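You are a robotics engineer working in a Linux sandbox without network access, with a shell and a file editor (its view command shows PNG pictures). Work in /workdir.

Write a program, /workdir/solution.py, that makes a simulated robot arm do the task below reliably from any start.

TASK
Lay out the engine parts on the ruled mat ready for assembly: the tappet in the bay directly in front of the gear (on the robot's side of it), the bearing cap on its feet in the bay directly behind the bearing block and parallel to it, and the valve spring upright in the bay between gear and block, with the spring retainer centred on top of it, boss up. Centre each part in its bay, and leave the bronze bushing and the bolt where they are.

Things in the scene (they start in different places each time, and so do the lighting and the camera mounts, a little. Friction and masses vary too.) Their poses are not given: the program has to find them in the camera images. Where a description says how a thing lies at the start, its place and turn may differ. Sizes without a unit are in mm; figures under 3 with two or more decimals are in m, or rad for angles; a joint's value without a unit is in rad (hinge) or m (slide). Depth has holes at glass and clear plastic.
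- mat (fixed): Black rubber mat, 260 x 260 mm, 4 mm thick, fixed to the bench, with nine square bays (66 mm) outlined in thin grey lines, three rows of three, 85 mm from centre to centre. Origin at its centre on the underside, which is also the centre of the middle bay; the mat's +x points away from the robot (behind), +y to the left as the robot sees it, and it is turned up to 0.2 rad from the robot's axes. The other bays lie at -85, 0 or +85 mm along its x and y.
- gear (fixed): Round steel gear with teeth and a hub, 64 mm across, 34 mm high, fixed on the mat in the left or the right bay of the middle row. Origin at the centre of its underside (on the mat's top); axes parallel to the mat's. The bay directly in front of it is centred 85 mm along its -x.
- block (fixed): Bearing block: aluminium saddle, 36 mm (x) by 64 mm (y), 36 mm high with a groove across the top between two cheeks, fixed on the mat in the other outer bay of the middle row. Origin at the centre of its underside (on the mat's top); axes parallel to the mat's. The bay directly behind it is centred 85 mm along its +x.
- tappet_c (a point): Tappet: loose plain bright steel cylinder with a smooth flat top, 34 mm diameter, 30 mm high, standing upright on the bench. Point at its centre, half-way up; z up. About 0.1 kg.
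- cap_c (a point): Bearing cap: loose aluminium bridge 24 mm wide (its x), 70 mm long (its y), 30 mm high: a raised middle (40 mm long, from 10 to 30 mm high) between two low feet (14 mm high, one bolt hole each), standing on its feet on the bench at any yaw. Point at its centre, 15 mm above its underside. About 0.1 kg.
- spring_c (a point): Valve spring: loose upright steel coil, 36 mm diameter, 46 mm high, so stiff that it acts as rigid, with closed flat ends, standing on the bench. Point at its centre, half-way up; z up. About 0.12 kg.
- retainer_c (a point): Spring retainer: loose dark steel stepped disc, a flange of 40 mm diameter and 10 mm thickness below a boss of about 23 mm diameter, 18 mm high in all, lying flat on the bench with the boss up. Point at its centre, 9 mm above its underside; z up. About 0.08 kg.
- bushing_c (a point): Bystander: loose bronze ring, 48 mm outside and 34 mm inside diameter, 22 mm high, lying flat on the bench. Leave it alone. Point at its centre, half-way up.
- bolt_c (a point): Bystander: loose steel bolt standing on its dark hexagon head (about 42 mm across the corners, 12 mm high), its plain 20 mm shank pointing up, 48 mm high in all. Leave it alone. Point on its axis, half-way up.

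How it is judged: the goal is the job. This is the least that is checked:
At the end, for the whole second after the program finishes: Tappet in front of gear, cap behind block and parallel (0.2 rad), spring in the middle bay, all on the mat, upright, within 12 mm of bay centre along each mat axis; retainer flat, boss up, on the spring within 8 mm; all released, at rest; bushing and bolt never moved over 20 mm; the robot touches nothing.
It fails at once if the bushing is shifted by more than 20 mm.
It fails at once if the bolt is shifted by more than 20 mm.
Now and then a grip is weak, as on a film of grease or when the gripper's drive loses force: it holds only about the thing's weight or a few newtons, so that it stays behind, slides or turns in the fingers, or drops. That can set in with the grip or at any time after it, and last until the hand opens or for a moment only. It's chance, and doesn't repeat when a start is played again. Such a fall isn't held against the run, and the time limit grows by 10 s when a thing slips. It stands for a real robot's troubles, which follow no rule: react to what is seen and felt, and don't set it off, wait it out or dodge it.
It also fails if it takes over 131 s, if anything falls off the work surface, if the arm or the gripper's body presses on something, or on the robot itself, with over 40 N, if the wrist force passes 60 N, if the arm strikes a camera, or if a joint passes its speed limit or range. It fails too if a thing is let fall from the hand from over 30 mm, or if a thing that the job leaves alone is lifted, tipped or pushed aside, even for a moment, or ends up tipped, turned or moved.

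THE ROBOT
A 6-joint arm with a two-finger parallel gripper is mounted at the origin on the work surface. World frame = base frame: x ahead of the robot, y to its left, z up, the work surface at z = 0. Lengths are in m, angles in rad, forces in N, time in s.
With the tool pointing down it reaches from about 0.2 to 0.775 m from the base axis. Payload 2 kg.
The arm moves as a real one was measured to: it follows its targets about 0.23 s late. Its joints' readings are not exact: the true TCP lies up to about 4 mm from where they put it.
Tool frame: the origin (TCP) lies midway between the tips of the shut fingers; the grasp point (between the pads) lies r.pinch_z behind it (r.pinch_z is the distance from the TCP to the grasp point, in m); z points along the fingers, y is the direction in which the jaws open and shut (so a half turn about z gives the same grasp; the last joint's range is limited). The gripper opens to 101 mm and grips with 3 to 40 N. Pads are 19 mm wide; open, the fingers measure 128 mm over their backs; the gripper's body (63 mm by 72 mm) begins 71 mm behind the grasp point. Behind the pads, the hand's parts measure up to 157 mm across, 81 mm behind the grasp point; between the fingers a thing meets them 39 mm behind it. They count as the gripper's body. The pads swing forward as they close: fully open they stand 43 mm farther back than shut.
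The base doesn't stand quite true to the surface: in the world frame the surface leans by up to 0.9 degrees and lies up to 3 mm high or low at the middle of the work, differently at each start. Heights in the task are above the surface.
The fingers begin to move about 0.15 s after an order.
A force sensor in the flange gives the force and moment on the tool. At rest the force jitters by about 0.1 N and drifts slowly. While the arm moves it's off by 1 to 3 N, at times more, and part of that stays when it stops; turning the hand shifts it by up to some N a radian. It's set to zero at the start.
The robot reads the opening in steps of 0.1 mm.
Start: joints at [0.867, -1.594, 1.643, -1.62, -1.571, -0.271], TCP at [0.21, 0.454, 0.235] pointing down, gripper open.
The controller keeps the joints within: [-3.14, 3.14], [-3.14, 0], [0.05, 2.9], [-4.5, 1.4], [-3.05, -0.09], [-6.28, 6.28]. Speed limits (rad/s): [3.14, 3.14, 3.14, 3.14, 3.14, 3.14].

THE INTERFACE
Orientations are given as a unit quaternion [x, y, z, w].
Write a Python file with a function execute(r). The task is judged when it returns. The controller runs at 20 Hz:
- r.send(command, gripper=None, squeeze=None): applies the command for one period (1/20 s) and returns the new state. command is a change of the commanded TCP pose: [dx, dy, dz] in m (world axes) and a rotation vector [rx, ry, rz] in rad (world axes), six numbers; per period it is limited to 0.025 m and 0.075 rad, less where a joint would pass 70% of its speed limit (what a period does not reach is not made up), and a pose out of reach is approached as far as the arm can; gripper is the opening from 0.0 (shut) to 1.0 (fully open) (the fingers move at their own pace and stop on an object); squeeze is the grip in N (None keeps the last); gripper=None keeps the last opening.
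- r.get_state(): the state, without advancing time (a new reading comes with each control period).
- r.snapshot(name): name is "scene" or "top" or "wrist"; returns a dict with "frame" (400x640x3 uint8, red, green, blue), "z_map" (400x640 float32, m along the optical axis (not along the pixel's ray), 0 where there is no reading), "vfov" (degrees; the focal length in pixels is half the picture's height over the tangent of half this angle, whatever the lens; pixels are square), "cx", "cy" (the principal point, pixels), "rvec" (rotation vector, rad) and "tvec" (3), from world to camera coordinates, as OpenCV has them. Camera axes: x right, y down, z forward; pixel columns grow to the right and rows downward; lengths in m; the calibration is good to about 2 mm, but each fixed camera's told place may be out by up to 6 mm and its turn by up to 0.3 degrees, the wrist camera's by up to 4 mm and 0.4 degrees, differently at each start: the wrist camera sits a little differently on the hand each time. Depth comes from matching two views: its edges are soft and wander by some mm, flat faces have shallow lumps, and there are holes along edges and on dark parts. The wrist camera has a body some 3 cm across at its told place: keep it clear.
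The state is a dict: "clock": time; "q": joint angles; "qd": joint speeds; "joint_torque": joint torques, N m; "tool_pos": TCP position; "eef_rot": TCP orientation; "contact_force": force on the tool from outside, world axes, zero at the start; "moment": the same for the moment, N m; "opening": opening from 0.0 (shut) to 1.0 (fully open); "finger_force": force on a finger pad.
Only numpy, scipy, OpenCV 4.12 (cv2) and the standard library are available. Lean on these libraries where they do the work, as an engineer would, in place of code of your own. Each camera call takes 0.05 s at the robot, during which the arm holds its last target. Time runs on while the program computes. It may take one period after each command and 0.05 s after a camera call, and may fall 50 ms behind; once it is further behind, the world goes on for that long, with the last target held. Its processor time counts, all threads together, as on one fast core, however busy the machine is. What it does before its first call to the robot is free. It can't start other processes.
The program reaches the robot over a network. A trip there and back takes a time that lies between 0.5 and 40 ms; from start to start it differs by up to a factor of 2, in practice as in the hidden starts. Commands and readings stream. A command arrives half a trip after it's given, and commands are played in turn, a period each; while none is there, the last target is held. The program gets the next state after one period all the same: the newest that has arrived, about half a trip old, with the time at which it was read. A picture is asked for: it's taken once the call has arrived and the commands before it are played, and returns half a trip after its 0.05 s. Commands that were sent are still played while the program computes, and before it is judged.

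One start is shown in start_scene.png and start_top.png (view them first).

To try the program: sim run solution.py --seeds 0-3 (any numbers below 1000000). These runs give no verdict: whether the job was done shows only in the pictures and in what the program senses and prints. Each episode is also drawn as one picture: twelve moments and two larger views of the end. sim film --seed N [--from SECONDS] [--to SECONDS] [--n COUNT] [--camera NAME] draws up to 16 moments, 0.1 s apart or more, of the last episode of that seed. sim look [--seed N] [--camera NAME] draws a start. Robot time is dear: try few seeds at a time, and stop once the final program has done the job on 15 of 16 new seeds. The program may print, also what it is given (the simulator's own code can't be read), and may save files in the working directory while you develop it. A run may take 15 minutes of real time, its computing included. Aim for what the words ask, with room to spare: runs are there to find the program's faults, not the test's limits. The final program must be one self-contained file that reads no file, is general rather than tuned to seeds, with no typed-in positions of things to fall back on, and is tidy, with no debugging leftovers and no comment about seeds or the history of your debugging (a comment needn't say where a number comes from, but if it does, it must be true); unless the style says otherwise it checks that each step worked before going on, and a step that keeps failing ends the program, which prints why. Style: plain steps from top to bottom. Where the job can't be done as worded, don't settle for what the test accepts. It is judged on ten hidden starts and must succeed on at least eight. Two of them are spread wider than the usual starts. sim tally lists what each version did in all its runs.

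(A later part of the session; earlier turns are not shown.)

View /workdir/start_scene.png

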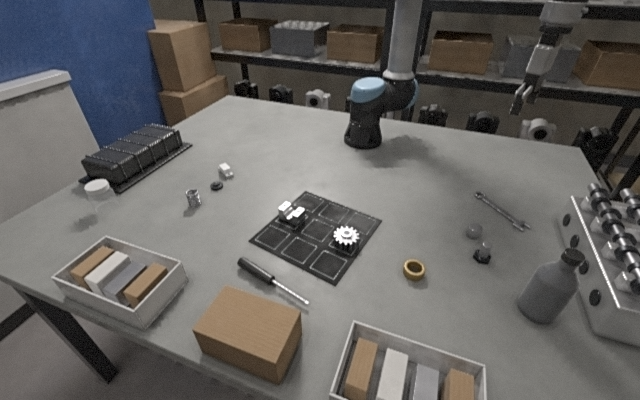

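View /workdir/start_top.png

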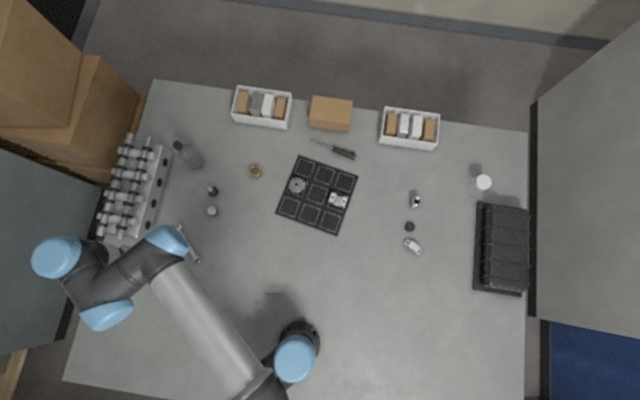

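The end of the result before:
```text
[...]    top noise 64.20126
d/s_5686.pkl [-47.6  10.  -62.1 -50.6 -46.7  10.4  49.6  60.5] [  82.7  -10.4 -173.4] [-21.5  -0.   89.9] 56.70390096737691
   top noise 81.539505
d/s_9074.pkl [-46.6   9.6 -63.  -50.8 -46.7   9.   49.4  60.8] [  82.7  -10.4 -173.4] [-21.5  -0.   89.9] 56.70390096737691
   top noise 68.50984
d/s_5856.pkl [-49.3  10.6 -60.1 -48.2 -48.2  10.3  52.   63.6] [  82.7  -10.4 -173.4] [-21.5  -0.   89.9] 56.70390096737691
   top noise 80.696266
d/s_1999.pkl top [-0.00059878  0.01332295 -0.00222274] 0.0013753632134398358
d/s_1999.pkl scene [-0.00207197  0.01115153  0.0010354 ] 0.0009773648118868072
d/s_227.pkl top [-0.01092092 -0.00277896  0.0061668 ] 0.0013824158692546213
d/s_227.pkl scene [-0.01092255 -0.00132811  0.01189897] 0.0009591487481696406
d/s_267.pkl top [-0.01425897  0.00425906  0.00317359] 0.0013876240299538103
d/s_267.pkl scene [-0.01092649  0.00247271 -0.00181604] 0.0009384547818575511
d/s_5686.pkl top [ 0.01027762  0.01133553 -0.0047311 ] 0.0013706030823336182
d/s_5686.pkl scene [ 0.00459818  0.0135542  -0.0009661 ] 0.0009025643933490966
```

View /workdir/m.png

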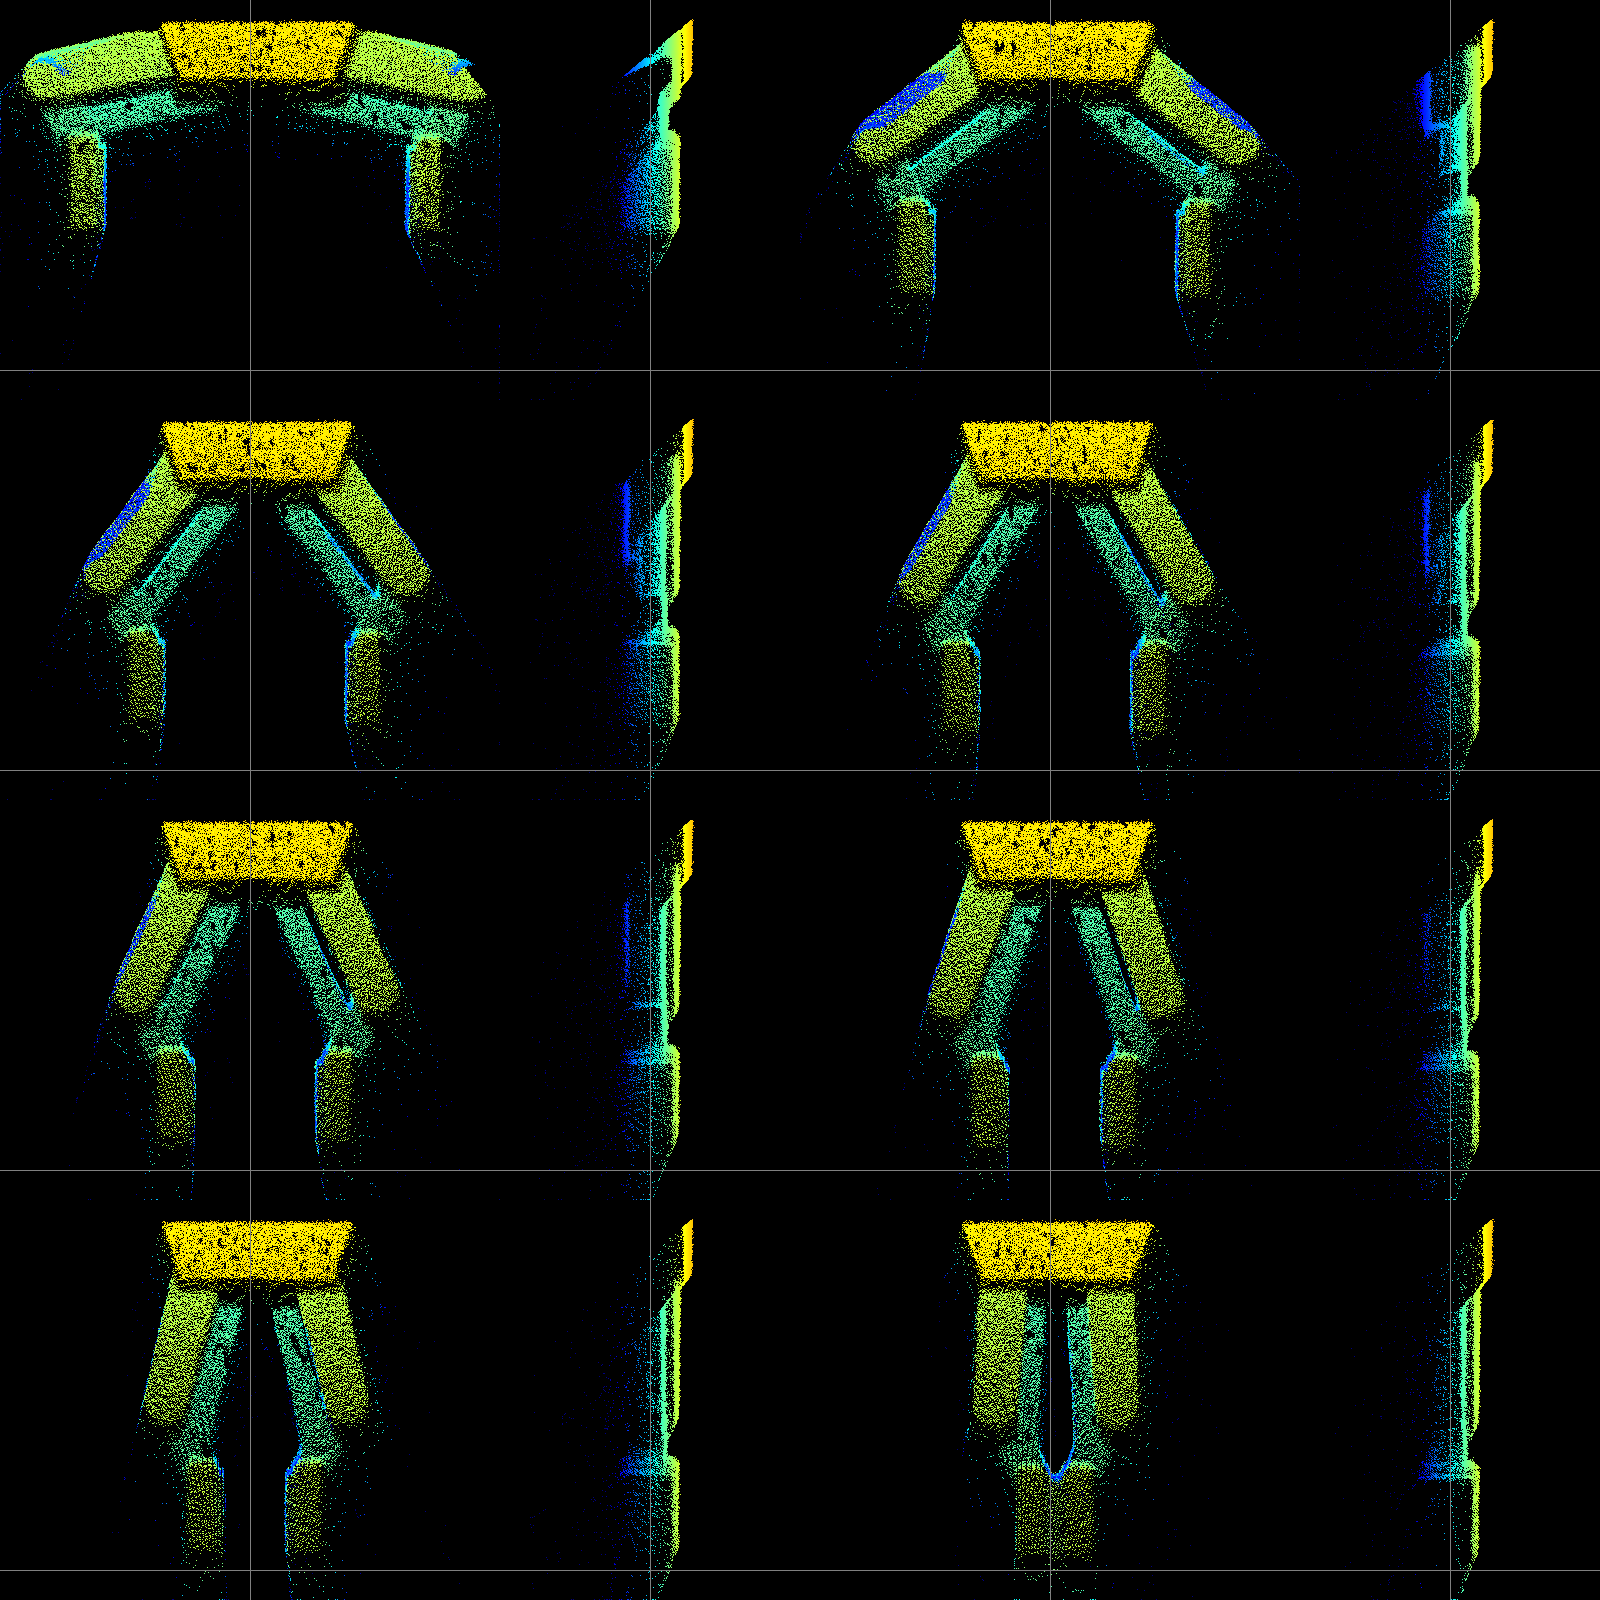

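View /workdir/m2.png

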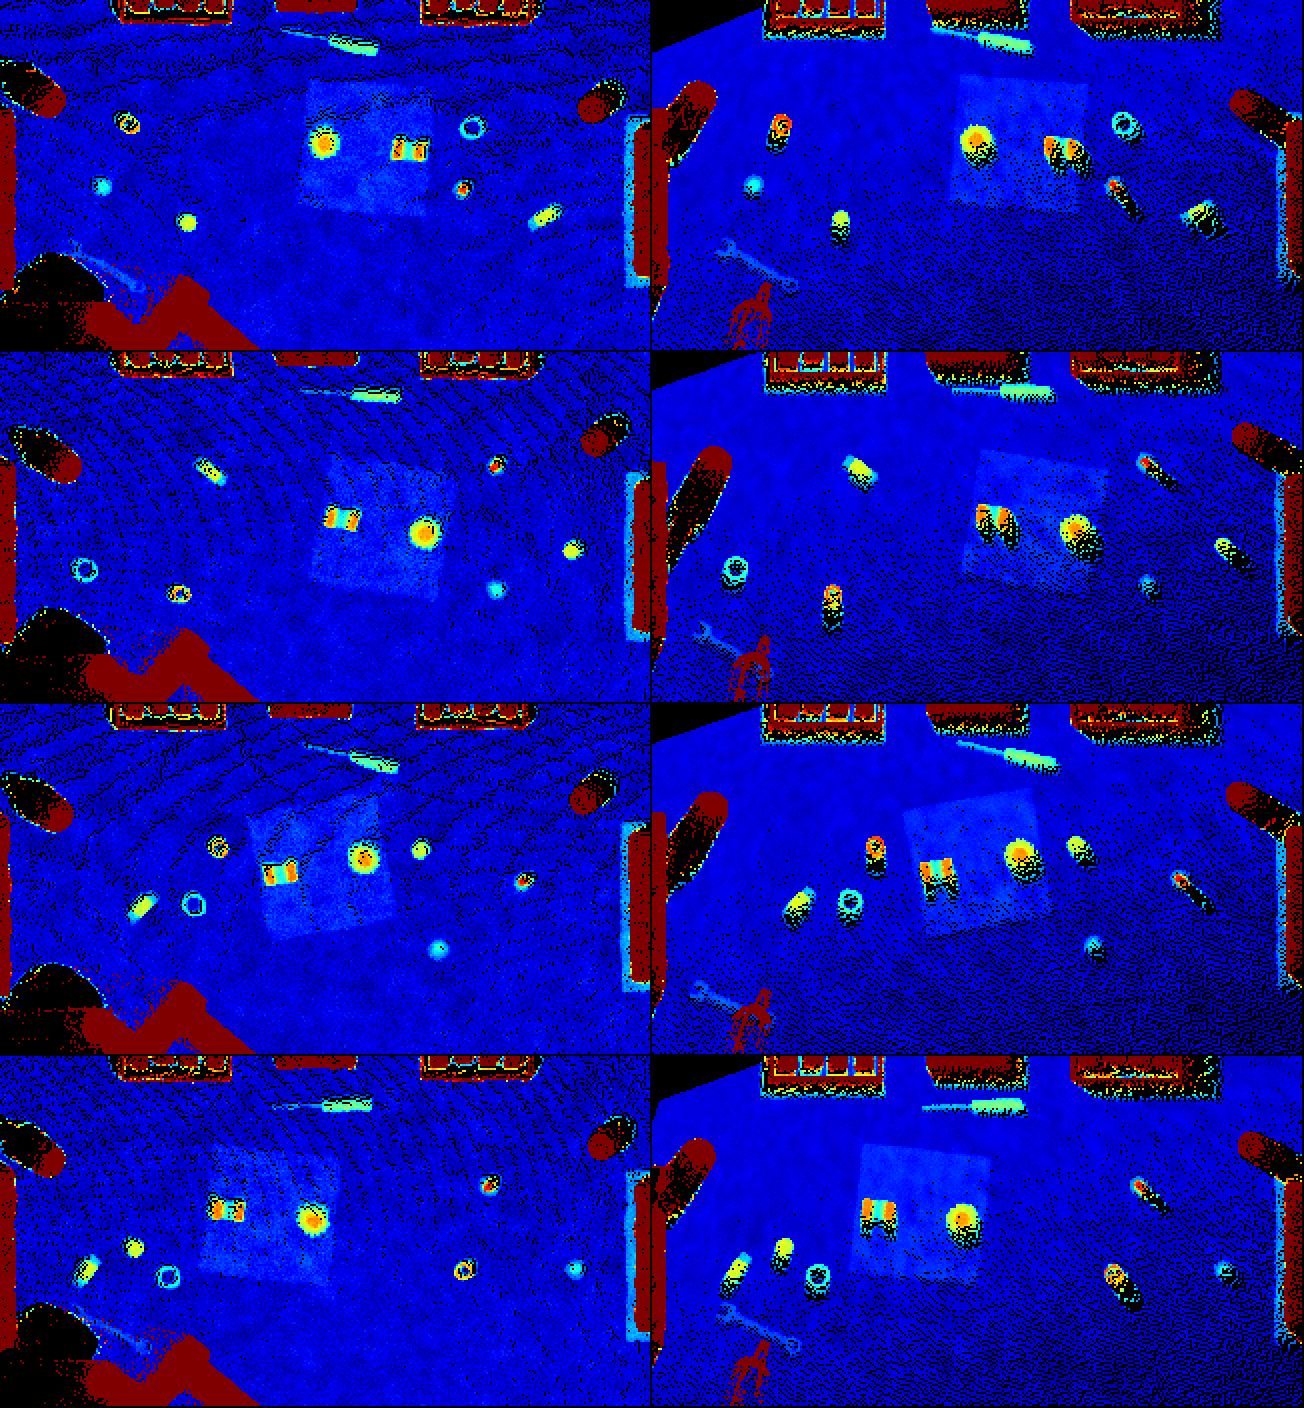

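```bash
cd /workdir; cat > solution.py <<'E'
"""Lay out the tappet, bearing cap, valve spring and spring retainer on the ruled mat.

The top camera maps the bench; the wrist camera measures each part before it is gripped,
while it is held and after it is set down. Lengths are in m, angles in rad, forces in N.
"""
from collections import namedtuple

import cv2
import numpy as np
from scipy import ndimage, sparse
from scipy.sparse.csgraph import dijkstra
from scipy.spatial import cKDTree
from scipy.spatial.transform import Rotation

# height; top face (length, width); radius in plan; width between the jaws;
# height of the fingertips above the underside; (height, length, width) as the top camera sees it
Part = namedtuple("Part", "height face radius width tips blob")
PARTS = {
    "cap": Part(0.030, (0.040, 0.024), 0.037, 0.024, 0.005, (0.030, 0.066, 0.026)),
    "tappet": Part(0.030, (0.034, 0.034), 0.017, 0.034, 0.005, (0.030, 0.036, 0.034)),
    "spring": Part(0.046, (0.036, 0.036), 0.018, 0.036, 0.014, (0.042, 0.040, 0.036)),
    "retainer": Part(0.018, (0.023, 0.023), 0.020, 0.040, 0.0025, (0.017, 0.030, 0.028)),
}
GEAR_BLOB, BLOCK_BLOB = (0.038, 0.062, 0.060), (0.040, 0.066, 0.038)
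GEAR_HEIGHT, BLOCK_HEIGHT = 0.034, 0.036
MAT_THICKNESS, MAT_HALF, BAY_PITCH = 0.004, 0.130, 0.085

STROKE = 0.101
FINGER_FLANK, FINGER_END = 0.0098, -0.0456  # the open fingers' visible flank (tool x) and end (tool z)
JAW_ROOM = 0.020      # the jaws open this much wider than the part
JAW_BITE = 0.008      # and are told to shut this much narrower
SQUEEZE = 15.0
HOVER = 0.095         # TCP height for travelling empty and for looking
LIFT = 0.014          # a carried part's underside stays this far above the mat's top
FREE_SPEED, CARRY_SPEED = 0.45, 0.20
TURN_SPEED = 1.3
PERIOD = 0.05
TRIES = 5

Blob = namedtuple("Blob", "xy size angle")
View = namedtuple("View", "points height bench")
Face = namedtuple("Face", "xy z height angle tilt")


class Failure(Exception):
    """A step that cannot be completed."""


# ---------------------------------------------------------------- geometry

def mm(value):
    return np.round(np.asarray(value) * 1000, 1)


def turn2d(angle):
    return np.array([[np.cos(angle), -np.sin(angle)], [np.sin(angle), np.cos(angle)]])


def wrap_half_turn(angle):
    return (angle + np.pi / 2) % np.pi - np.pi / 2


def plane_z(plane, xy):
    return xy[..., 0] * plane[0] + xy[..., 1] * plane[1] + plane[2]


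def fit_plane(points, bands):
    """Plane z = a x + b y + c through most of the points, trimmed to ever narrower bands."""
    keep = np.abs(points[:, 2] - np.median(points[:, 2])) < bands[0]
    for band in bands:
        rows = np.c_[points[keep, :2], np.ones(keep.sum())]
        plane = np.linalg.lstsq(rows, points[keep, 2], rcond=None)[0]
        keep = np.abs(points[:, 2] - plane_z(plane, points)) < band
    return plane


def rectangle(xy):
    """Centre, length, width and direction of the long side of the smallest rectangle around xy."""
    centre, (a, b), degrees = cv2.minAreaRect((xy * 1000).astype(np.float32))
    angle = np.radians(degrees) + (np.pi / 2 if b > a else 0)
    return np.array(centre) / 1000, max(a, b) / 1000, min(a, b) / 1000, wrap_half_turn(angle)


def tip_setback(gap):
    """How far the fingertips stand behind the TCP at a jaw gap: they swing on 55 mm links."""
    link, shut = 0.055, 0.058
    return link * (np.cos(shut) - np.sqrt(1 - (np.sin(shut) + gap / 2 / link) ** 2))


# ---------------------------------------------------------------- arm

class Arm:
    """The downward-pointing hand, commanded as a pose (x, y, z, yaw)."""

    def __init__(self, r):
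        self.r = r
        self.state = r.get_state()
        self.target = np.r_[self.state["tool_pos"], Rotation.from_quat(self.state["eef_rot"]).as_euler("xyz")[2]]
        self.home = self.target.copy()
        self.camera_error = np.zeros(3)

    @property
    def gap(self):
        return self.state["opening"] * STROKE

    def step(self, pose):
        change = pose - self.target
        self.target = np.array(pose)
        self.state = self.r.send([*change[:3], 0, 0, change[3]])

    def follow(self, poses, speed, stop=None):
        """Run smoothly along the poses. Returns False if stop() cut the move short."""
        poses = np.vstack([self.target, poses])
        legs = np.diff(poses, axis=0)
        times = np.maximum(np.linalg.norm(legs[:, :3], axis=1) / speed, np.abs(legs[:, 3]) / TURN_SPEED)
        times = np.r_[0, np.cumsum(times + 1e-9)]
        ramp = 8
        rate = np.convolve(np.ones(int(times[-1] / PERIOD) + 1), np.hanning(ramp + 2)[1:-1])
        for time in np.cumsum(rate) / rate.sum() * times[-1]:
            self.step(np.array([np.interp(time, times, column) for column in poses.T]))
            if stop and stop():
                return False
        return True

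    def settle(self):
        """Wait for the arm to come to rest, and make up for what the controller left out."""
        for _ in range(3):
            for count in range(30):
                self.step(self.target)
                if count >= 3 and np.abs(self.state["qd"]).max() < 0.012:
                    break
            goal = self.target.copy()
            miss = goal[:3] - self.state["tool_pos"]
            if np.linalg.norm(miss) < 0.002:
                return
            self.target[:3] -= miss
            self.follow([goal], 0.1)
        raise Failure(f"the arm cannot reach {mm(self.target[:3])} mm")

    def move(self, xy, z, yaw, speed=FREE_SPEED, stop=None):
        return self.follow([[*xy, z, yaw]], speed, stop)

    def move_z(self, z, speed=FREE_SPEED, stop=None):
        return self.move(self.target[:2], z, self.target[3], speed, stop)

    def set_jaws(self, gap):
        self.state = self.r.send(np.zeros(6), gripper=gap / STROKE, squeeze=SQUEEZE)

    def wait_for_jaws(self):
        gaps = []
        while len(gaps) < 7 or (np.ptp(gaps[-3:]) > 0.00025 and len(gaps) < 40):
            self.step(self.target)
            gaps.append(self.gap)

    def force_guard(self, limit):
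        """A test for whether the wrist force has changed by more than limit since now."""
        rest = self.state["contact_force"].copy()
        return lambda: np.linalg.norm(self.state["contact_force"] - rest) > limit

    def halt(self, rise=0.0):
        """Take the target back to where the lagging arm is."""
        goal = np.r_[self.state["tool_pos"] + [0, 0, rise], self.target[3]]
        for pose in np.linspace(self.target, goal, int(np.linalg.norm(goal - self.target) / 0.024) + 2)[1:]:
            self.step(pose)


# ---------------------------------------------------------------- cameras

def cloud(shots):
    """World point of every pixel from the mean of the shots' depths; NaN where there is none."""
    shot = shots[-1]
    depths = np.array([s["z_map"] for s in shots])
    depth = depths.sum(0) / np.maximum((depths > 0).sum(0), 1).astype(np.float32)
    depth[depth == 0] = np.nan
    rows, columns = np.indices(depth.shape, dtype=np.float32)
    focal = depth.shape[0] / 2 / np.tan(np.radians(shot["vfov"]) / 2)
    rays = np.dstack([(columns - shot["cx"]) / focal, (rows - shot["cy"]) / focal, np.ones_like(depth)])
    return (rays * depth[..., None] - shot["tvec"]) @ Rotation.from_rotvec(shot["rvec"]).as_matrix()


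def wrist_cloud(arm, count=1, tool_frame=False):
    points = cloud([arm.r.snapshot("wrist") for _ in range(count)])
    arm.state = arm.r.get_state()
    axes = Rotation.from_quat(arm.state["eef_rot"]).as_matrix()
    points -= axes @ arm.camera_error
    return (points - arm.state["tool_pos"]) @ axes if tool_frame else points


def calibrate_wrist_camera(arm):
    """Find the error in the camera's told place from where it sees the open fingers."""
    points = wrist_cloud(arm, 3, tool_frame=True).reshape(-1, 3)
    x, y, z = points.T
    seen = []
    for side in (-1, 1):
        finger = points[(np.abs(side * y - 0.056) < 0.014) & (np.abs(z + 0.055) < 0.02) & (np.abs(x - 0.01) < 0.01)]
        if len(finger) < 200:
            raise Failure("the wrist camera does not see the open fingers")
        flank = np.percentile(finger[:, 0], 70)
        finger = finger[np.abs(finger[:, 0] - flank) < 0.002]
        end = np.percentile(finger[:, 2], 99.5)
        pad = finger[np.abs(finger[:, 2] - end + 0.011) < 0.008]
        seen.append([np.median(pad[:, 0]), np.mean(np.percentile(pad[:, 1], [5, 95])), end])
    arm.camera_error = np.mean(seen, axis=0) - [FINGER_FLANK, 0, FINGER_END]
    if np.linalg.norm(arm.camera_error) > 0.009:
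        raise Failure(f"the wrist camera seems to be {mm(arm.camera_error)} mm out of place")


class Bench:
    """What is known of the bench: its plane, the mat and everything that stands on it."""

    def __init__(self):
        self.shift = np.zeros(2)   # from the top camera's places to the wrist camera's
        self.parts = {}            # name: Face, as last measured

    def survey(self, arm):
        """Map the things within reach with the top camera."""
        points = cloud([arm.r.snapshot("top") for _ in range(4)])
        points[..., :2] += self.shift
        x, y, z = np.moveaxis(points, 2, 0)
        near = (x > 0.15) & (np.hypot(x, y) < 0.95) & (np.abs(z) < 0.26)
        self.plane = fit_plane(points[near & (np.abs(z) < 0.03)][::5], (0.02, 0.008, 0.004, 0.003))
        height = z - plane_z(self.plane, points)
        raised = near & (height > 0.0095)
        labels, _ = ndimage.label(ndimage.binary_closing(raised), np.ones((3, 3)))
        self.blobs, clutter = [], []
        for label, box in enumerate(ndimage.find_objects(labels), 1):
            inside = (labels[box] == label) & raised[box]
            if inside.sum() < 12:
                continue
            xy, h = points[box][inside][:, :2], height[box][inside]
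            clutter.append(np.c_[xy, h])
            top = np.percentile(h, 95)
            centre, length, width, angle = rectangle(xy[h > 0.35 * top])
            if top < 0.075 and length < 0.15 and np.linalg.norm(centre) < 0.8:
                self.blobs.append(Blob(centre, np.array([top, length, width]), angle))
        self.clutter = np.vstack(clutter)
        for name, face in self.parts.items():
            self.note(name, face)

    def note(self, name, face):
        """Record a part's place; it takes the place of the top camera's points there."""
        self.parts[name] = face
        self.clutter = self.clutter[cKDTree(outline(name, face)[:, :2]).query(self.clutter[:, :2])[0] > 0.016]

    def obstacles(self, *but):
        """Points (x, y, height) of everything on the bench but the named parts."""
        return np.vstack([self.clutter] + [outline(n, f) for n, f in self.parts.items() if n not in but])

    def set_mat(self, gear, block):
        self.centre = (gear + block) / 2
        self.gear_side = np.sign(gear[1] - block[1])
        left = (gear - block) * self.gear_side
        self.yaw = np.arctan2(-left[0], left[1])

    def on_mat(self, xy):
        return np.abs((xy - self.centre) @ turn2d(self.yaw)).max(-1) < MAT_HALF

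    def bay(self, row, column):
        return self.centre + turn2d(self.yaw) @ [row * BAY_PITCH, column * BAY_PITCH]


def outline(name, face):
    """Points (x, y, height) that cover a part in plan."""
    part = PARTS[name]
    grid = np.mgrid[-0.036:0.037:0.004, -0.02:0.021:0.004].reshape(2, -1).T
    grid = grid[(np.linalg.norm(grid, axis=1) < part.radius + 0.002) & (np.abs(grid[:, 1]) < part.width / 2 + 0.002)]
    return np.c_[face.xy + grid @ turn2d(face.angle).T, np.full(len(grid), face.height)]


def look(arm, bench, xy, yaw, height=HOVER):
    """Go over xy and take a wrist picture, with heights above the bench as that picture has it."""
    xy = xy * min(1, 0.72 / np.linalg.norm(xy))
    z = plane_z(bench.plane, xy) + height
    if arm.target[2] < z - 0.02:
        arm.move_z(z)
    arm.move(xy, z, yaw)
    arm.settle()
    points = wrist_cloud(arm, 2)
    floor = points[::5, ::5].reshape(-1, 3).copy()
    floor = floor[np.abs(floor[:, 2] - plane_z(bench.plane, floor)) < 0.018]
    floor[:, 2] -= MAT_THICKNESS * bench.on_mat(floor[:, :2])
    plane = fit_plane(floor, (0.006, 0.003, 0.0015, 0.001))
    return View(points, points[..., 2] - plane_z(plane, points), plane)


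def find_faces(view, name, bench):
    """Every top face in the view that fits the named part standing upright."""
    part = PARTS[name]
    faces = []
    for support in (0, PARTS["spring"].height)[:2 if name == "retainer" else 1]:
        low = part.height + support - 0.003
        band = (view.height > low) & (view.height < low + MAT_THICKNESS + 0.007)
        closed = cv2.morphologyEx(band.astype(np.uint8), cv2.MORPH_CLOSE, np.ones((3, 3)))
        labels, _ = ndimage.label(closed)
        for label, box in enumerate(ndimage.find_objects(labels), 1):
            inside = (labels[box] == label) & band[box]
            if inside.sum() < 150:
                continue
            points = view.points[box][inside]
            plane = fit_plane(points, (0.004, 0.002, 0.0012))
            points = points[np.abs(points[:, 2] - plane_z(plane, points)) < 0.002]
            if len(points) < 150:
                continue
            centre, length, width, angle = rectangle(points[:, :2])
            if name != "cap":
                (x, y), _ = cv2.minEnclosingCircle((points[:, :2] * 1000).astype(np.float32))
                centre = np.array([x, y]) / 1000
            hollow = np.mean(np.linalg.norm(points[:, :2] - centre, axis=1) < 0.009) < 0.04
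            tilt = np.linalg.norm(plane[:2] - view.bench[:2])
            fixture = min(np.linalg.norm(centre - bench.bay(0, side)) for side in (-1, 1)) < 0.032
            fits = np.abs(np.subtract((length, width), part.face)).max() < 0.0045
            if fits and hollow == (name == "spring") and tilt < 0.3 and not fixture:
                z = plane_z(plane, centre)
                faces.append(Face(centre, z, z - plane_z(view.bench, centre), angle, tilt))
    return faces


def part_in_hand(arm, name):
    """The held part's offset along tool x, its underside's depth below the TCP, and its pitch."""
    part = PARTS[name]
    points = wrist_cloud(arm, tool_frame=True)[100:330, 280:410].reshape(-1, 3)
    x, y, z = points.T
    tips = -tip_setback(part.width)
    points = points[(np.abs(y) < 0.005) & (np.abs(x) < 0.035) & (z < tips + 0.002) & (z > tips - 0.045)]
    if arm.gap < part.width - JAW_BITE / 2 or len(points) < 80:
        return None
    points = points[points[:, 2] < np.percentile(points[:, 2], 3) + 0.004]
    back, front = np.percentile(points[:, 0], [1, 99])
    plane = fit_plane(points, (0.004, 0.002, 0.0012))
    middle = np.array([(back + front) / 2, 0])
    print('   hand', name, mm(middle[0]), 'len', mm(front-back), 'slide', mm(plane_z(plane, middle) + part.height - tips - part.tips), 'pitch', round(plane[0],3), 'gap', mm(arm.gap), 'ff', round(arm.state['finger_force'],1))
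    return middle[0], plane_z(plane, middle) + part.height, np.arctan(plane[0])


# ---------------------------------------------------------------- planning

def hand_clearance(obstacles, xy, tips, yaw, gap):
    """Least distance from the obstacles to the fingers, links, body and camera of the hand."""
    local = np.c_[(obstacles[:, :2] - xy) @ turn2d(yaw), obstacles[:, 2] - tips]
    boxes = [(0, 0, 0.010, gap / 2 + 0.014, 0), (0, 0, 0.012, gap / 2 + 0.032, 0.035),
             (0, 0, 0.036, 0.045, 0.075), (0.06, 0.01, 0.045, 0.025, 0.14)]
    return min(np.linalg.norm(np.maximum(np.c_[np.abs(local[:, :2] - (x, y)) - (half_x, half_y),
                                               bottom - local[:, 2]], 0), axis=1).min(initial=1)
               for x, y, half_x, half_y, bottom in boxes)


def choose_yaw(obstacles, xy, tips, gap, yaws, near):
    """The yaw that leaves the hand the most room; of those with plenty, the one closest to near."""
    obstacles = obstacles[np.linalg.norm(obstacles[:, :2] - xy, axis=1) < 0.15]
    yaws = np.asarray(yaws)
    room = np.array([hand_clearance(obstacles, xy, tips, yaw, gap) for yaw in yaws])
    best = np.argmax(np.minimum(room, 0.03) - 0.002 * np.abs(yaws - near) - 0.002 * np.abs(yaws))
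    return yaws[best], room[best]


def plan_route(obstacles, start, goal):
    """A smooth way in plan that keeps away from the obstacles, and its least distance to them."""
    cell = 0.01
    grid = np.mgrid[0.2:0.8:cell, -0.65:0.65:cell]
    nodes = grid.reshape(2, -1).T
    tall = obstacles[obstacles[:, 2] > 0.075]
    low_tree, tall_tree = cKDTree(obstacles[:, :2]), cKDTree(tall[::3, :2])

    def room(xy):
        return np.minimum(low_tree.query(xy, distance_upper_bound=0.09)[0],
                          tall_tree.query(xy, distance_upper_bound=0.15)[0] - 0.06)

    reach = np.linalg.norm(nodes, axis=1)
    cost = 1 + 300 * np.clip(1 - room(nodes) / 0.09, 0, 1) ** 4 + 50 * ((reach > 0.75) | (reach < 0.28))
    index = np.arange(len(nodes)).reshape(grid.shape[1:])
    pairs = [(index[1:], index[:-1]), (index[:, 1:], index[:, :-1]),
             (index[1:, 1:], index[:-1, :-1]), (index[1:, :-1], index[:-1, 1:])]
    a, b = (np.concatenate([pair[end].ravel() for pair in pairs]) for end in (0, 1))
    weights = np.linalg.norm(nodes[a] - nodes[b], axis=1) * (cost[a] + cost[b])
    first, node = (np.argmin(np.linalg.norm(nodes - xy, axis=1)) for xy in (start, goal))
    graph = sparse.csr_matrix((weights, (a, b)), shape=(len(nodes),) * 2)
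    _, before = dijkstra(graph, directed=False, indices=first, return_predecessors=True)
    route = []
    while before[node] >= 0 and before[node] != first:
        node = before[node]
        route.append(nodes[node])
    route = np.array([start, *route[::-1], goal])
    route = np.vstack([start, ndimage.gaussian_filter1d(route, 1.5, axis=0, mode="nearest")[1:-1], goal])
    return route, room(route).min()


# ---------------------------------------------------------------- steps

ALL_YAWS = np.radians(np.arange(-180, 181, 15))


def cap_yaws(angle):
    """Yaws that put the jaws across a cap whose long side lies at angle."""
    angle = wrap_half_turn(angle)
    return [angle, angle - np.copysign(np.pi, angle)]


def measure_mat(arm, bench):
    """Find the gear and the block: the middle bay lies half-way between them."""
    pairs = [(np.linalg.norm(gear.size - GEAR_BLOB) + np.linalg.norm(block.size - BLOCK_BLOB)
              + abs(np.linalg.norm(gear.xy - block.xy) - 2 * BAY_PITCH), gear.xy, block.xy)
             for gear in bench.blobs for block in bench.blobs if abs(gear.xy[1] - block.xy[1]) > 0.13]
    for _, *rough in sorted(pairs, key=lambda pair: pair[0])[:3]:
        bench.set_mat(*rough)
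        view = look(arm, bench, bench.bay(-0.3, 0), bench.yaw, 0.12)
        tops = [view.points[(np.abs(view.height - MAT_THICKNESS - height) < 0.002)
                            & (np.linalg.norm(view.points[..., :2] - xy, axis=2) < 0.048)][:, :2]
                for xy, height in zip(rough, (GEAR_HEIGHT, BLOCK_HEIGHT))]
        if min(map(len, tops)) < 200:
            continue
        gear, block = (rectangle(top)[0] for top in tops)
        print('   mat', mm(np.linalg.norm(gear - block)), [mm(rectangle(t)[1:3]) for t in tops])
        if abs(np.linalg.norm(gear - block) - 2 * BAY_PITCH) < 0.004:
            bench.set_mat(gear, block)
            bench.shift = bench.centre - np.mean(rough, axis=0)
            bench.clutter[:, :2] += bench.shift
            bench.blobs = [blob._replace(xy=blob.xy + bench.shift) for blob in bench.blobs]
            bench.plane[2] += plane_z(view.bench, bench.centre) - plane_z(bench.plane, bench.centre)
            bench.mat_plane = view.bench + [0, 0, MAT_THICKNESS]
            return
    raise Failure("the gear and the block were not found")


def look_for(arm, bench, name, xy, yaw):
    """The named part as seen from over xy (and then from over the part itself), or None."""
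    for _ in range(2):
        faces = find_faces(look(arm, bench, xy, yaw), name, bench)
        if not faces:
            return None
        face = min(faces, key=lambda f: np.linalg.norm(f.xy - xy))
        if np.linalg.norm(face.xy - xy) < 0.03:
            break
        xy = face.xy
    bench.note(name, face)
    return face


def search(arm, bench, name):
    """Look at the top camera's likeliest blobs; if that fails, clear its view and map again."""
    part = PARTS[name]
    bench.parts.pop(name, None)
    for again in (False, True):
        if again:
            arm.move(arm.home[:2], *arm.home[2:])
            arm.settle()
            bench.survey(arm)
        taken = [face.xy for face in bench.parts.values()] + [bench.bay(0, -1), bench.bay(0, 1)]
        blobs = [blob for blob in bench.blobs if min(np.linalg.norm(blob.xy - xy) for xy in taken) > 0.025]
        for blob in sorted(blobs, key=lambda b: np.linalg.norm((b.size - part.blob) * (2, 1, 1)))[:3]:
            others = bench.obstacles()
            others = others[np.linalg.norm(others[:, :2] - blob.xy, axis=1) > blob.size[1] / 2 + 0.01]
            yaws = cap_yaws(blob.angle) if name == "cap" else ALL_YAWS
            yaw, _ = choose_yaw(others, blob.xy, part.tips, part.width + JAW_ROOM, yaws, arm.target[3])
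            face = look_for(arm, bench, name, blob.xy, yaw)
            if face:
                bench.blobs = [b for b in bench.blobs if np.linalg.norm(b.xy - face.xy) > 0.025]
                return face
    raise Failure(f"the {name} was not found standing upright")


def destination(bench, name):
    """Where the part belongs: its place in plan and the z of what it is to stand on."""
    if name == "retainer":
        return bench.parts["spring"].xy, bench.parts["spring"].z
    row, column = {"cap": (1, -bench.gear_side), "tappet": (-1, bench.gear_side), "spring": (0, 0)}[name]
    xy = bench.bay(row, column)
    return xy, plane_z(bench.mat_plane, xy)


def in_place(bench, name, face):
    xy, z = destination(bench, name)
    miss = np.linalg.norm(face.xy - xy)
    skew = wrap_half_turn(face.angle - bench.yaw - np.pi / 2) if name == "cap" else 0
    print('   check', name, mm(face.xy), 'miss', mm(face.xy-xy), 'dz', mm(face.z - PARTS[name].height - z), 'skew', round(skew,3), 'tilt', round(face.tilt,3))
    return (miss < (0.0035 if name == "retainer" else 0.005) and abs(skew) < 0.08 and face.tilt < 0.1
            and abs(face.z - PARTS[name].height - z) < 0.004)


def grip(arm, bench, name, face):
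    """Go down around the part and close on it. Returns whether it is between the jaws."""
    part = PARTS[name]
    gap = part.width + JAW_ROOM
    tips = face.height - part.height + part.tips
    stacked = ("spring",) if name == "retainer" and tips > 0.04 else ()
    yaws = cap_yaws(face.angle) if name == "cap" else [*ALL_YAWS, arm.target[3]]
    yaw, room = choose_yaw(bench.obstacles(name, *stacked), face.xy, tips, gap, yaws, arm.target[3])
    print('   grip', round(yaw,2), 'room', mm(room))
    arm.set_jaws(gap)
    arm.move(face.xy, arm.target[2], yaw)
    arm.move_z(face.z + 0.008 - tip_setback(gap), 0.2)
    arm.settle()
    z = face.z - part.height + part.tips - tip_setback(part.width) + face.tilt * part.radius
    if not arm.move_z(z, 0.05, arm.force_guard(8)):
        arm.halt(0.005)
        return False
    arm.settle()
    arm.set_jaws(part.width - JAW_BITE)
    arm.wait_for_jaws()
    return abs(arm.gap - part.width) < 0.003


def carry(arm, bench, name):
    """Take the part to just above its destination, low and around everything else."""
    part = PARTS[name]
    xy, z = destination(bench, name)
    below = ("spring",) if name == "retainer" else ()
    tips = z - plane_z(bench.plane, xy) + part.tips
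    yaws = cap_yaws(bench.yaw + np.pi / 2) if name == "cap" else [*ALL_YAWS, arm.target[3]]
    yaw, room2 = choose_yaw(bench.obstacles(name, *below), xy, tips, part.width + JAW_ROOM, yaws, arm.target[3])
    route, room = plan_route(bench.obstacles(name, *below), arm.target[:2], xy)
    print('   carry', round(yaw,2), mm(room2), 'route', len(route), mm(room), arm.state['clock'])
    hang = part.tips - tip_setback(part.width)
    level = plane_z(bench.plane, route) + MAT_THICKNESS + LIFT
    if room < max(part.radius, part.width / 2 + 0.016) + 0.006:
        level += 0.042
    if name == "retainer":
        distance = np.linalg.norm(route - bench.parts["spring"].xy, axis=1)
        level = np.maximum(level, np.interp(distance, [0.06, 0.09], [z + 0.008, z - 0.05]))
    level = np.maximum(level + hang, arm.target[2] + 0.004)

    def dropped():
        return arm.gap < part.width - JAW_BITE / 2

    arm.move_z(level[0], 0.08)
    arm.settle()
    if not part_in_hand(arm, name):
        return False
    along = np.r_[0, np.cumsum(np.linalg.norm(np.diff(route, axis=0), axis=1) + 1e-9)]
    turns = np.interp(along, along[[0, -1]], [arm.target[3], yaw])
    bumped = arm.force_guard(15)
    if not arm.follow(np.c_[route, level, turns], CARRY_SPEED, lambda: dropped() or bumped()):
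        arm.halt()
        arm.settle()
        return False
    arm.settle()
    return True


def set_down(arm, name, xy, z):
    """Lower the held part onto the surface at z until the wrist feels it."""
    held = part_in_hand(arm, name)
    if not held:
        return
    offset, hang, pitch = held
    xy = xy - turn2d(arm.target[3]) @ [offset, 0]
    arm.move(xy, arm.target[2], arm.target[3], 0.05)
    if arm.move_z(z + hang + 0.003 + abs(pitch) * PARTS[name].radius, 0.04, arm.force_guard(6)):
        arm.settle()
        rest = arm.state["contact_force"][2]
        while arm.state["contact_force"][2] - rest < 2 and arm.target[2] > z + hang - 0.004:
            arm.step(arm.target - [0, 0, 0.005 * PERIOD, 0])
        print('   touch', mm(arm.state['tool_pos'][2]-z-hang), arm.state["contact_force"][2] - rest)
    arm.halt()


def release(arm, name):
    arm.set_jaws(PARTS[name].width + JAW_ROOM)
    arm.wait_for_jaws()
    arm.move_z(arm.target[2] + 0.04, 0.15)


def lay_out(arm, bench, name):
    """Bring one part to its place, and try again until it is seen to be there."""
    face = search(arm, bench, name)
    for _ in range(TRIES):
        if in_place(bench, name, face):
            print(f"{name} is in place", arm.state['clock'])
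            return
        if not grip(arm, bench, name, face):
            print(f"{name}: the grip missed")
        elif not carry(arm, bench, name):
            print(f"{name}: slipped", arm.state['clock'])
            xy = arm.target[:2]
            set_down(arm, name, xy, plane_z(bench.plane, xy) + MAT_THICKNESS * bench.on_mat(xy))
        else:
            set_down(arm, name, *destination(bench, name))
        release(arm, name)
        face = look_for(arm, bench, name, arm.target[:2], arm.target[3]) or search(arm, bench, name)
    if not in_place(bench, name, face):
        raise Failure(f"the {name} is still not in place after {TRIES} tries")


def execute(r):
    arm, bench = Arm(r), Bench()
    try:
        calibrate_wrist_camera(arm)
        print('   cam', mm(arm.camera_error))
        bench.survey(arm)
        arm.set_jaws(0.055)
        measure_mat(arm, bench)
        lay_out(arm, bench, "cap")
        lay_out(arm, bench, "tappet")
        lay_out(arm, bench, "spring")
        lay_out(arm, bench, "retainer")
    except Failure as failure:
        print(f"stopped: {failure}")
E
cat > off.py <<'E'
import pickle,glob,time,numpy as np,solution as S
np.set_printoptions(precision=3,suppress=True,linewidth=150)
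class Rr:
    def __init__(s,d): s.d=d; s.i=0
    def get_state(s): return s.d['s']
    def snapshot(s,n):
        s.i+=1; l=s.d[n]; return l[s.i%len(l)] if isinstance(l,list) else l
for f in sorted(glob.glob('d/s_*'))+['d/p_111.pkl']:
    a=S.Arm(Rr(pickle.load(open(f,'rb'))));t=time.time();S.calibrate_wrist_camera(a);b=S.Bench();t1=time.time();b.survey(a)
    print(f,S.mm(a.camera_error),t1-t,time.time()-t1,len(b.clutter))
    for k in sorted(b.blobs,key=lambda k:k.size[0]): print('   ',k.xy,S.mm(k.size), min(S.PARTS,key=lambda n:np.linalg.norm((k.size-S.PARTS[n].blob)*(2,1,1))))
c=b.clutter;m=(c[:,0]>.55)&(abs(c[:,1])>.4)&(abs(c[:,1])<.6)
for s in(1,-1):k=c[m&(c[:,1]*s>0)];print(k[np.argmax(k[:,2])])
t=time.time();S.plan_route(c,np.array([.5,.3]),np.array([.5,-.3]));print(time.time()-t)
E
python3 off.py
```

```text
d/s_1999.pkl [3.5 1.5 2.4] 0.26912522315979004 0.10708117485046387 16202
    [0.781 0.04 ] [14.8 32.7  6.3] retainer
    [ 0.595 -0.296] [19.6 51.1 44.6] retainer
    [0.475 0.445] [20.3 33.3 32.4] retainer
    [ 0.759 -0.056] [24.8 99.7 28. ] cap
    [ 0.416 -0.44 ] [31.2 68.  28.9] cap
    [0.406 0.275] [31.6 36.7 34. ] tappet
    [0.564 0.001] [37.7 62.2 61.4] spring
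    [0.601 0.393] [38.  45.2 32.7] spring
    [ 0.55 -0.17] [40.8 70.4 47.5] cap
    [ 0.474 -0.276] [44.6 25.2 20. ] spring
d/s_227.pkl [1.4 0.7 3.9] 0.13845419883728027 0.09356284141540527 15613
    [0.414 0.481] [19.9 48.2 44.4] retainer
    [ 0.373 -0.343] [20.6 31.2 30.2] retainer
    [ 0.764 -0.099] [ 26.5 102.8  28.3] cap
    [0.609 0.227] [31.  64.8 23.3] cap
    [ 0.454 -0.497] [31.8 39.9 34.6] tappet
    [ 0.489 -0.201] [37.4 62.7 62.7] spring
    [0.366 0.29 ] [40.  42.5 30.3] spring
    [ 0.516 -0.035] [40.1 68.1 40.8] cap
    [ 0.623 -0.343] [47.  25.1 22.4] spring
d/s_267.pkl [-0.5 -2.  -0.2] 0.15326738357543945 0.06144905090332031 15779
    [ 0.36  -0.226] [19.4 36.  29.2] retainer
    [0.45  0.261] [21.1 48.  45.1] tappet
    [ 0.733 -0.096] [ 24.9 102.   28. ] cap
    [0.447 0.367] [30.1 66.8 32.2] cap
    [ 0.56  -0.191] [30.4 38.8 31.8] tappet
    [ 0.543 -0.079] [38.5 66.1 59.1] spring
    [0.564 0.212] [39.1 41.3 36.5] spring
    [0.513 0.089] [40.6 68.6 43.5] cap
    [ 0.495 -0.399] [46.5 30.  21.8] spring
d/s_5686.pkl [ 1.  -0.6  0.2] 0.05583548545837402 0.10942482948303223 16144
    [ 0.424 -0.502] [20.1 31.8 30.7] retainer
    [0.408 0.312] [20.1 43.  42.9] retainer
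    [ 0.754 -0.033] [ 25.1 121.4  30.1] cap
    [0.467 0.379] [30.7 37.7 33.7] tappet
    [0.422 0.478] [30.8 66.4 31.5] cap
    [ 0.423 -0.278] [37.8 40.4 34.5] spring
    [0.524 0.025] [38.2 67.7 61.7] spring
    [0.542 0.197] [41.  73.2 39.5] cap
    [ 0.592 -0.33 ] [46.1 27.  25.9] spring
d/s_5824.pkl [-2.   1.1  1. ] 0.07652425765991211 0.05263018608093262 15543
    [0.543 0.407] [17.7 24.8 23.8] retainer
    [0.466 0.386] [21.3 47.7 45.7] tappet
    [ 0.786 -0.045] [26.  99.9 30.1] cap
    [ 0.386 -0.368] [30.8 69.4 31.7] cap
    [ 0.498 -0.313] [31.  40.5 31. ] tappet
    [ 0.568 -0.101] [38.3 61.5 59.8] spring
    [0.6   0.069] [40.7 69.6 42.9] cap
    [0.377 0.274] [41.  41.8 36. ] spring
    [ 0.605 -0.322] [47.1 26.1 19.6] spring
d/s_5856.pkl [ 1.2  1.8 -2.5] 0.05744051933288574 0.08303689956665039 16398
    [ 0.427 -0.292] [19.1 47.8 47.5] retainer
    [0.592 0.211] [19.2 32.7 31.1] retainer
    [ 0.781 -0.067] [ 26.2 124.6  28.7] cap
    [0.485 0.493] [30.5 68.  33.6] cap
    [0.442 0.278] [31.9 33.4 32. ] tappet
    [0.576 0.047] [38.2 66.  62.9] spring
    [ 0.492 -0.37 ] [39.  45.3 34.7] spring
    [ 0.571 -0.126] [39.8 68.  44.9] cap
    [ 0.551 -0.313] [47.5 23.2 23.1] spring
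d/s_8176.pkl [ 1.4  0.7 -0.9] 0.05510520935058594 0.05966472625732422 15871
    [0.442 0.484] [18.3 35.4 24.9] retainer
    [ 0.587 -0.266] [19.3 46.1 44. ] retainer
    [ 0.754 -0.096] [ 25.7 103.1  28.2] cap
    [0.503 0.342] [30.2 38.5 32.8] tappet
    [ 0.433 -0.418] [31.8 60.5 30.2] cap
    [ 0.465 -0.052] [38.3 61.9 60.2] spring
    [0.404 0.284] [38.8 40.5 35. ] spring
    [0.459 0.121] [40.9 68.9 41.2] cap
    [ 0.392 -0.302] [48.5 25.  21.7] spring
d/s_9074.pkl [-0.1 -0.8 -0.1] 0.055796146392822266 0.07793498039245605 16065
    [ 0.571 -0.391] [17.6 26.4 24.7] retainer
    [ 0.499 -0.434] [20.1 49.8 44.4] tappet
    [ 0.783 -0.085] [25.6 98.2 28.9] cap
    [ 0.332 -0.31 ] [30.8 69.3 28.1] cap
    [0.512 0.45 ] [30.9 39.7 34.5] tappet
    [0.58  0.198] [37.6 38.5 35.9] spring
    [0.567 0.061] [37.9 63.8 62. ] spring
    [0.226 0.75 ] [39.8 28.7  1. ] spring
    [ 0.591 -0.112] [40.2 72.5 45.2] cap
    [0.411 0.273] [47.2 24.7 23.3] spring
d/p_111.pkl [-1.1  1.8 -0.4] 0.03670835494995117 0.05236387252807617 16011
    [ 0.783 -0.133] [13.9 44.7  6.1] retainer
    [ 0.587 -0.496] [20.2 54.5 45.8] tappet
    [0.579 0.406] [20.5 34.4 29.7] retainer
    [ 0.745 -0.213] [27.6 99.2 28.5] cap
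    [0.641 0.252] [30.6 66.9 24.7] cap
    [ 0.531 -0.384] [32.3 34.7 32.2] tappet
    [ 0.621 -0.031] [37.2 63.9 62.7] spring
    [ 0.663 -0.192] [39.  41.1 34.6] spring
    [0.656 0.138] [40.5 74.4 46.2] cap
    [0.478 0.307] [48.3 28.1 24.4] spring
[0.632 0.53  0.175]
[ 0.671 -0.519  0.083]
0.034881591796875
```

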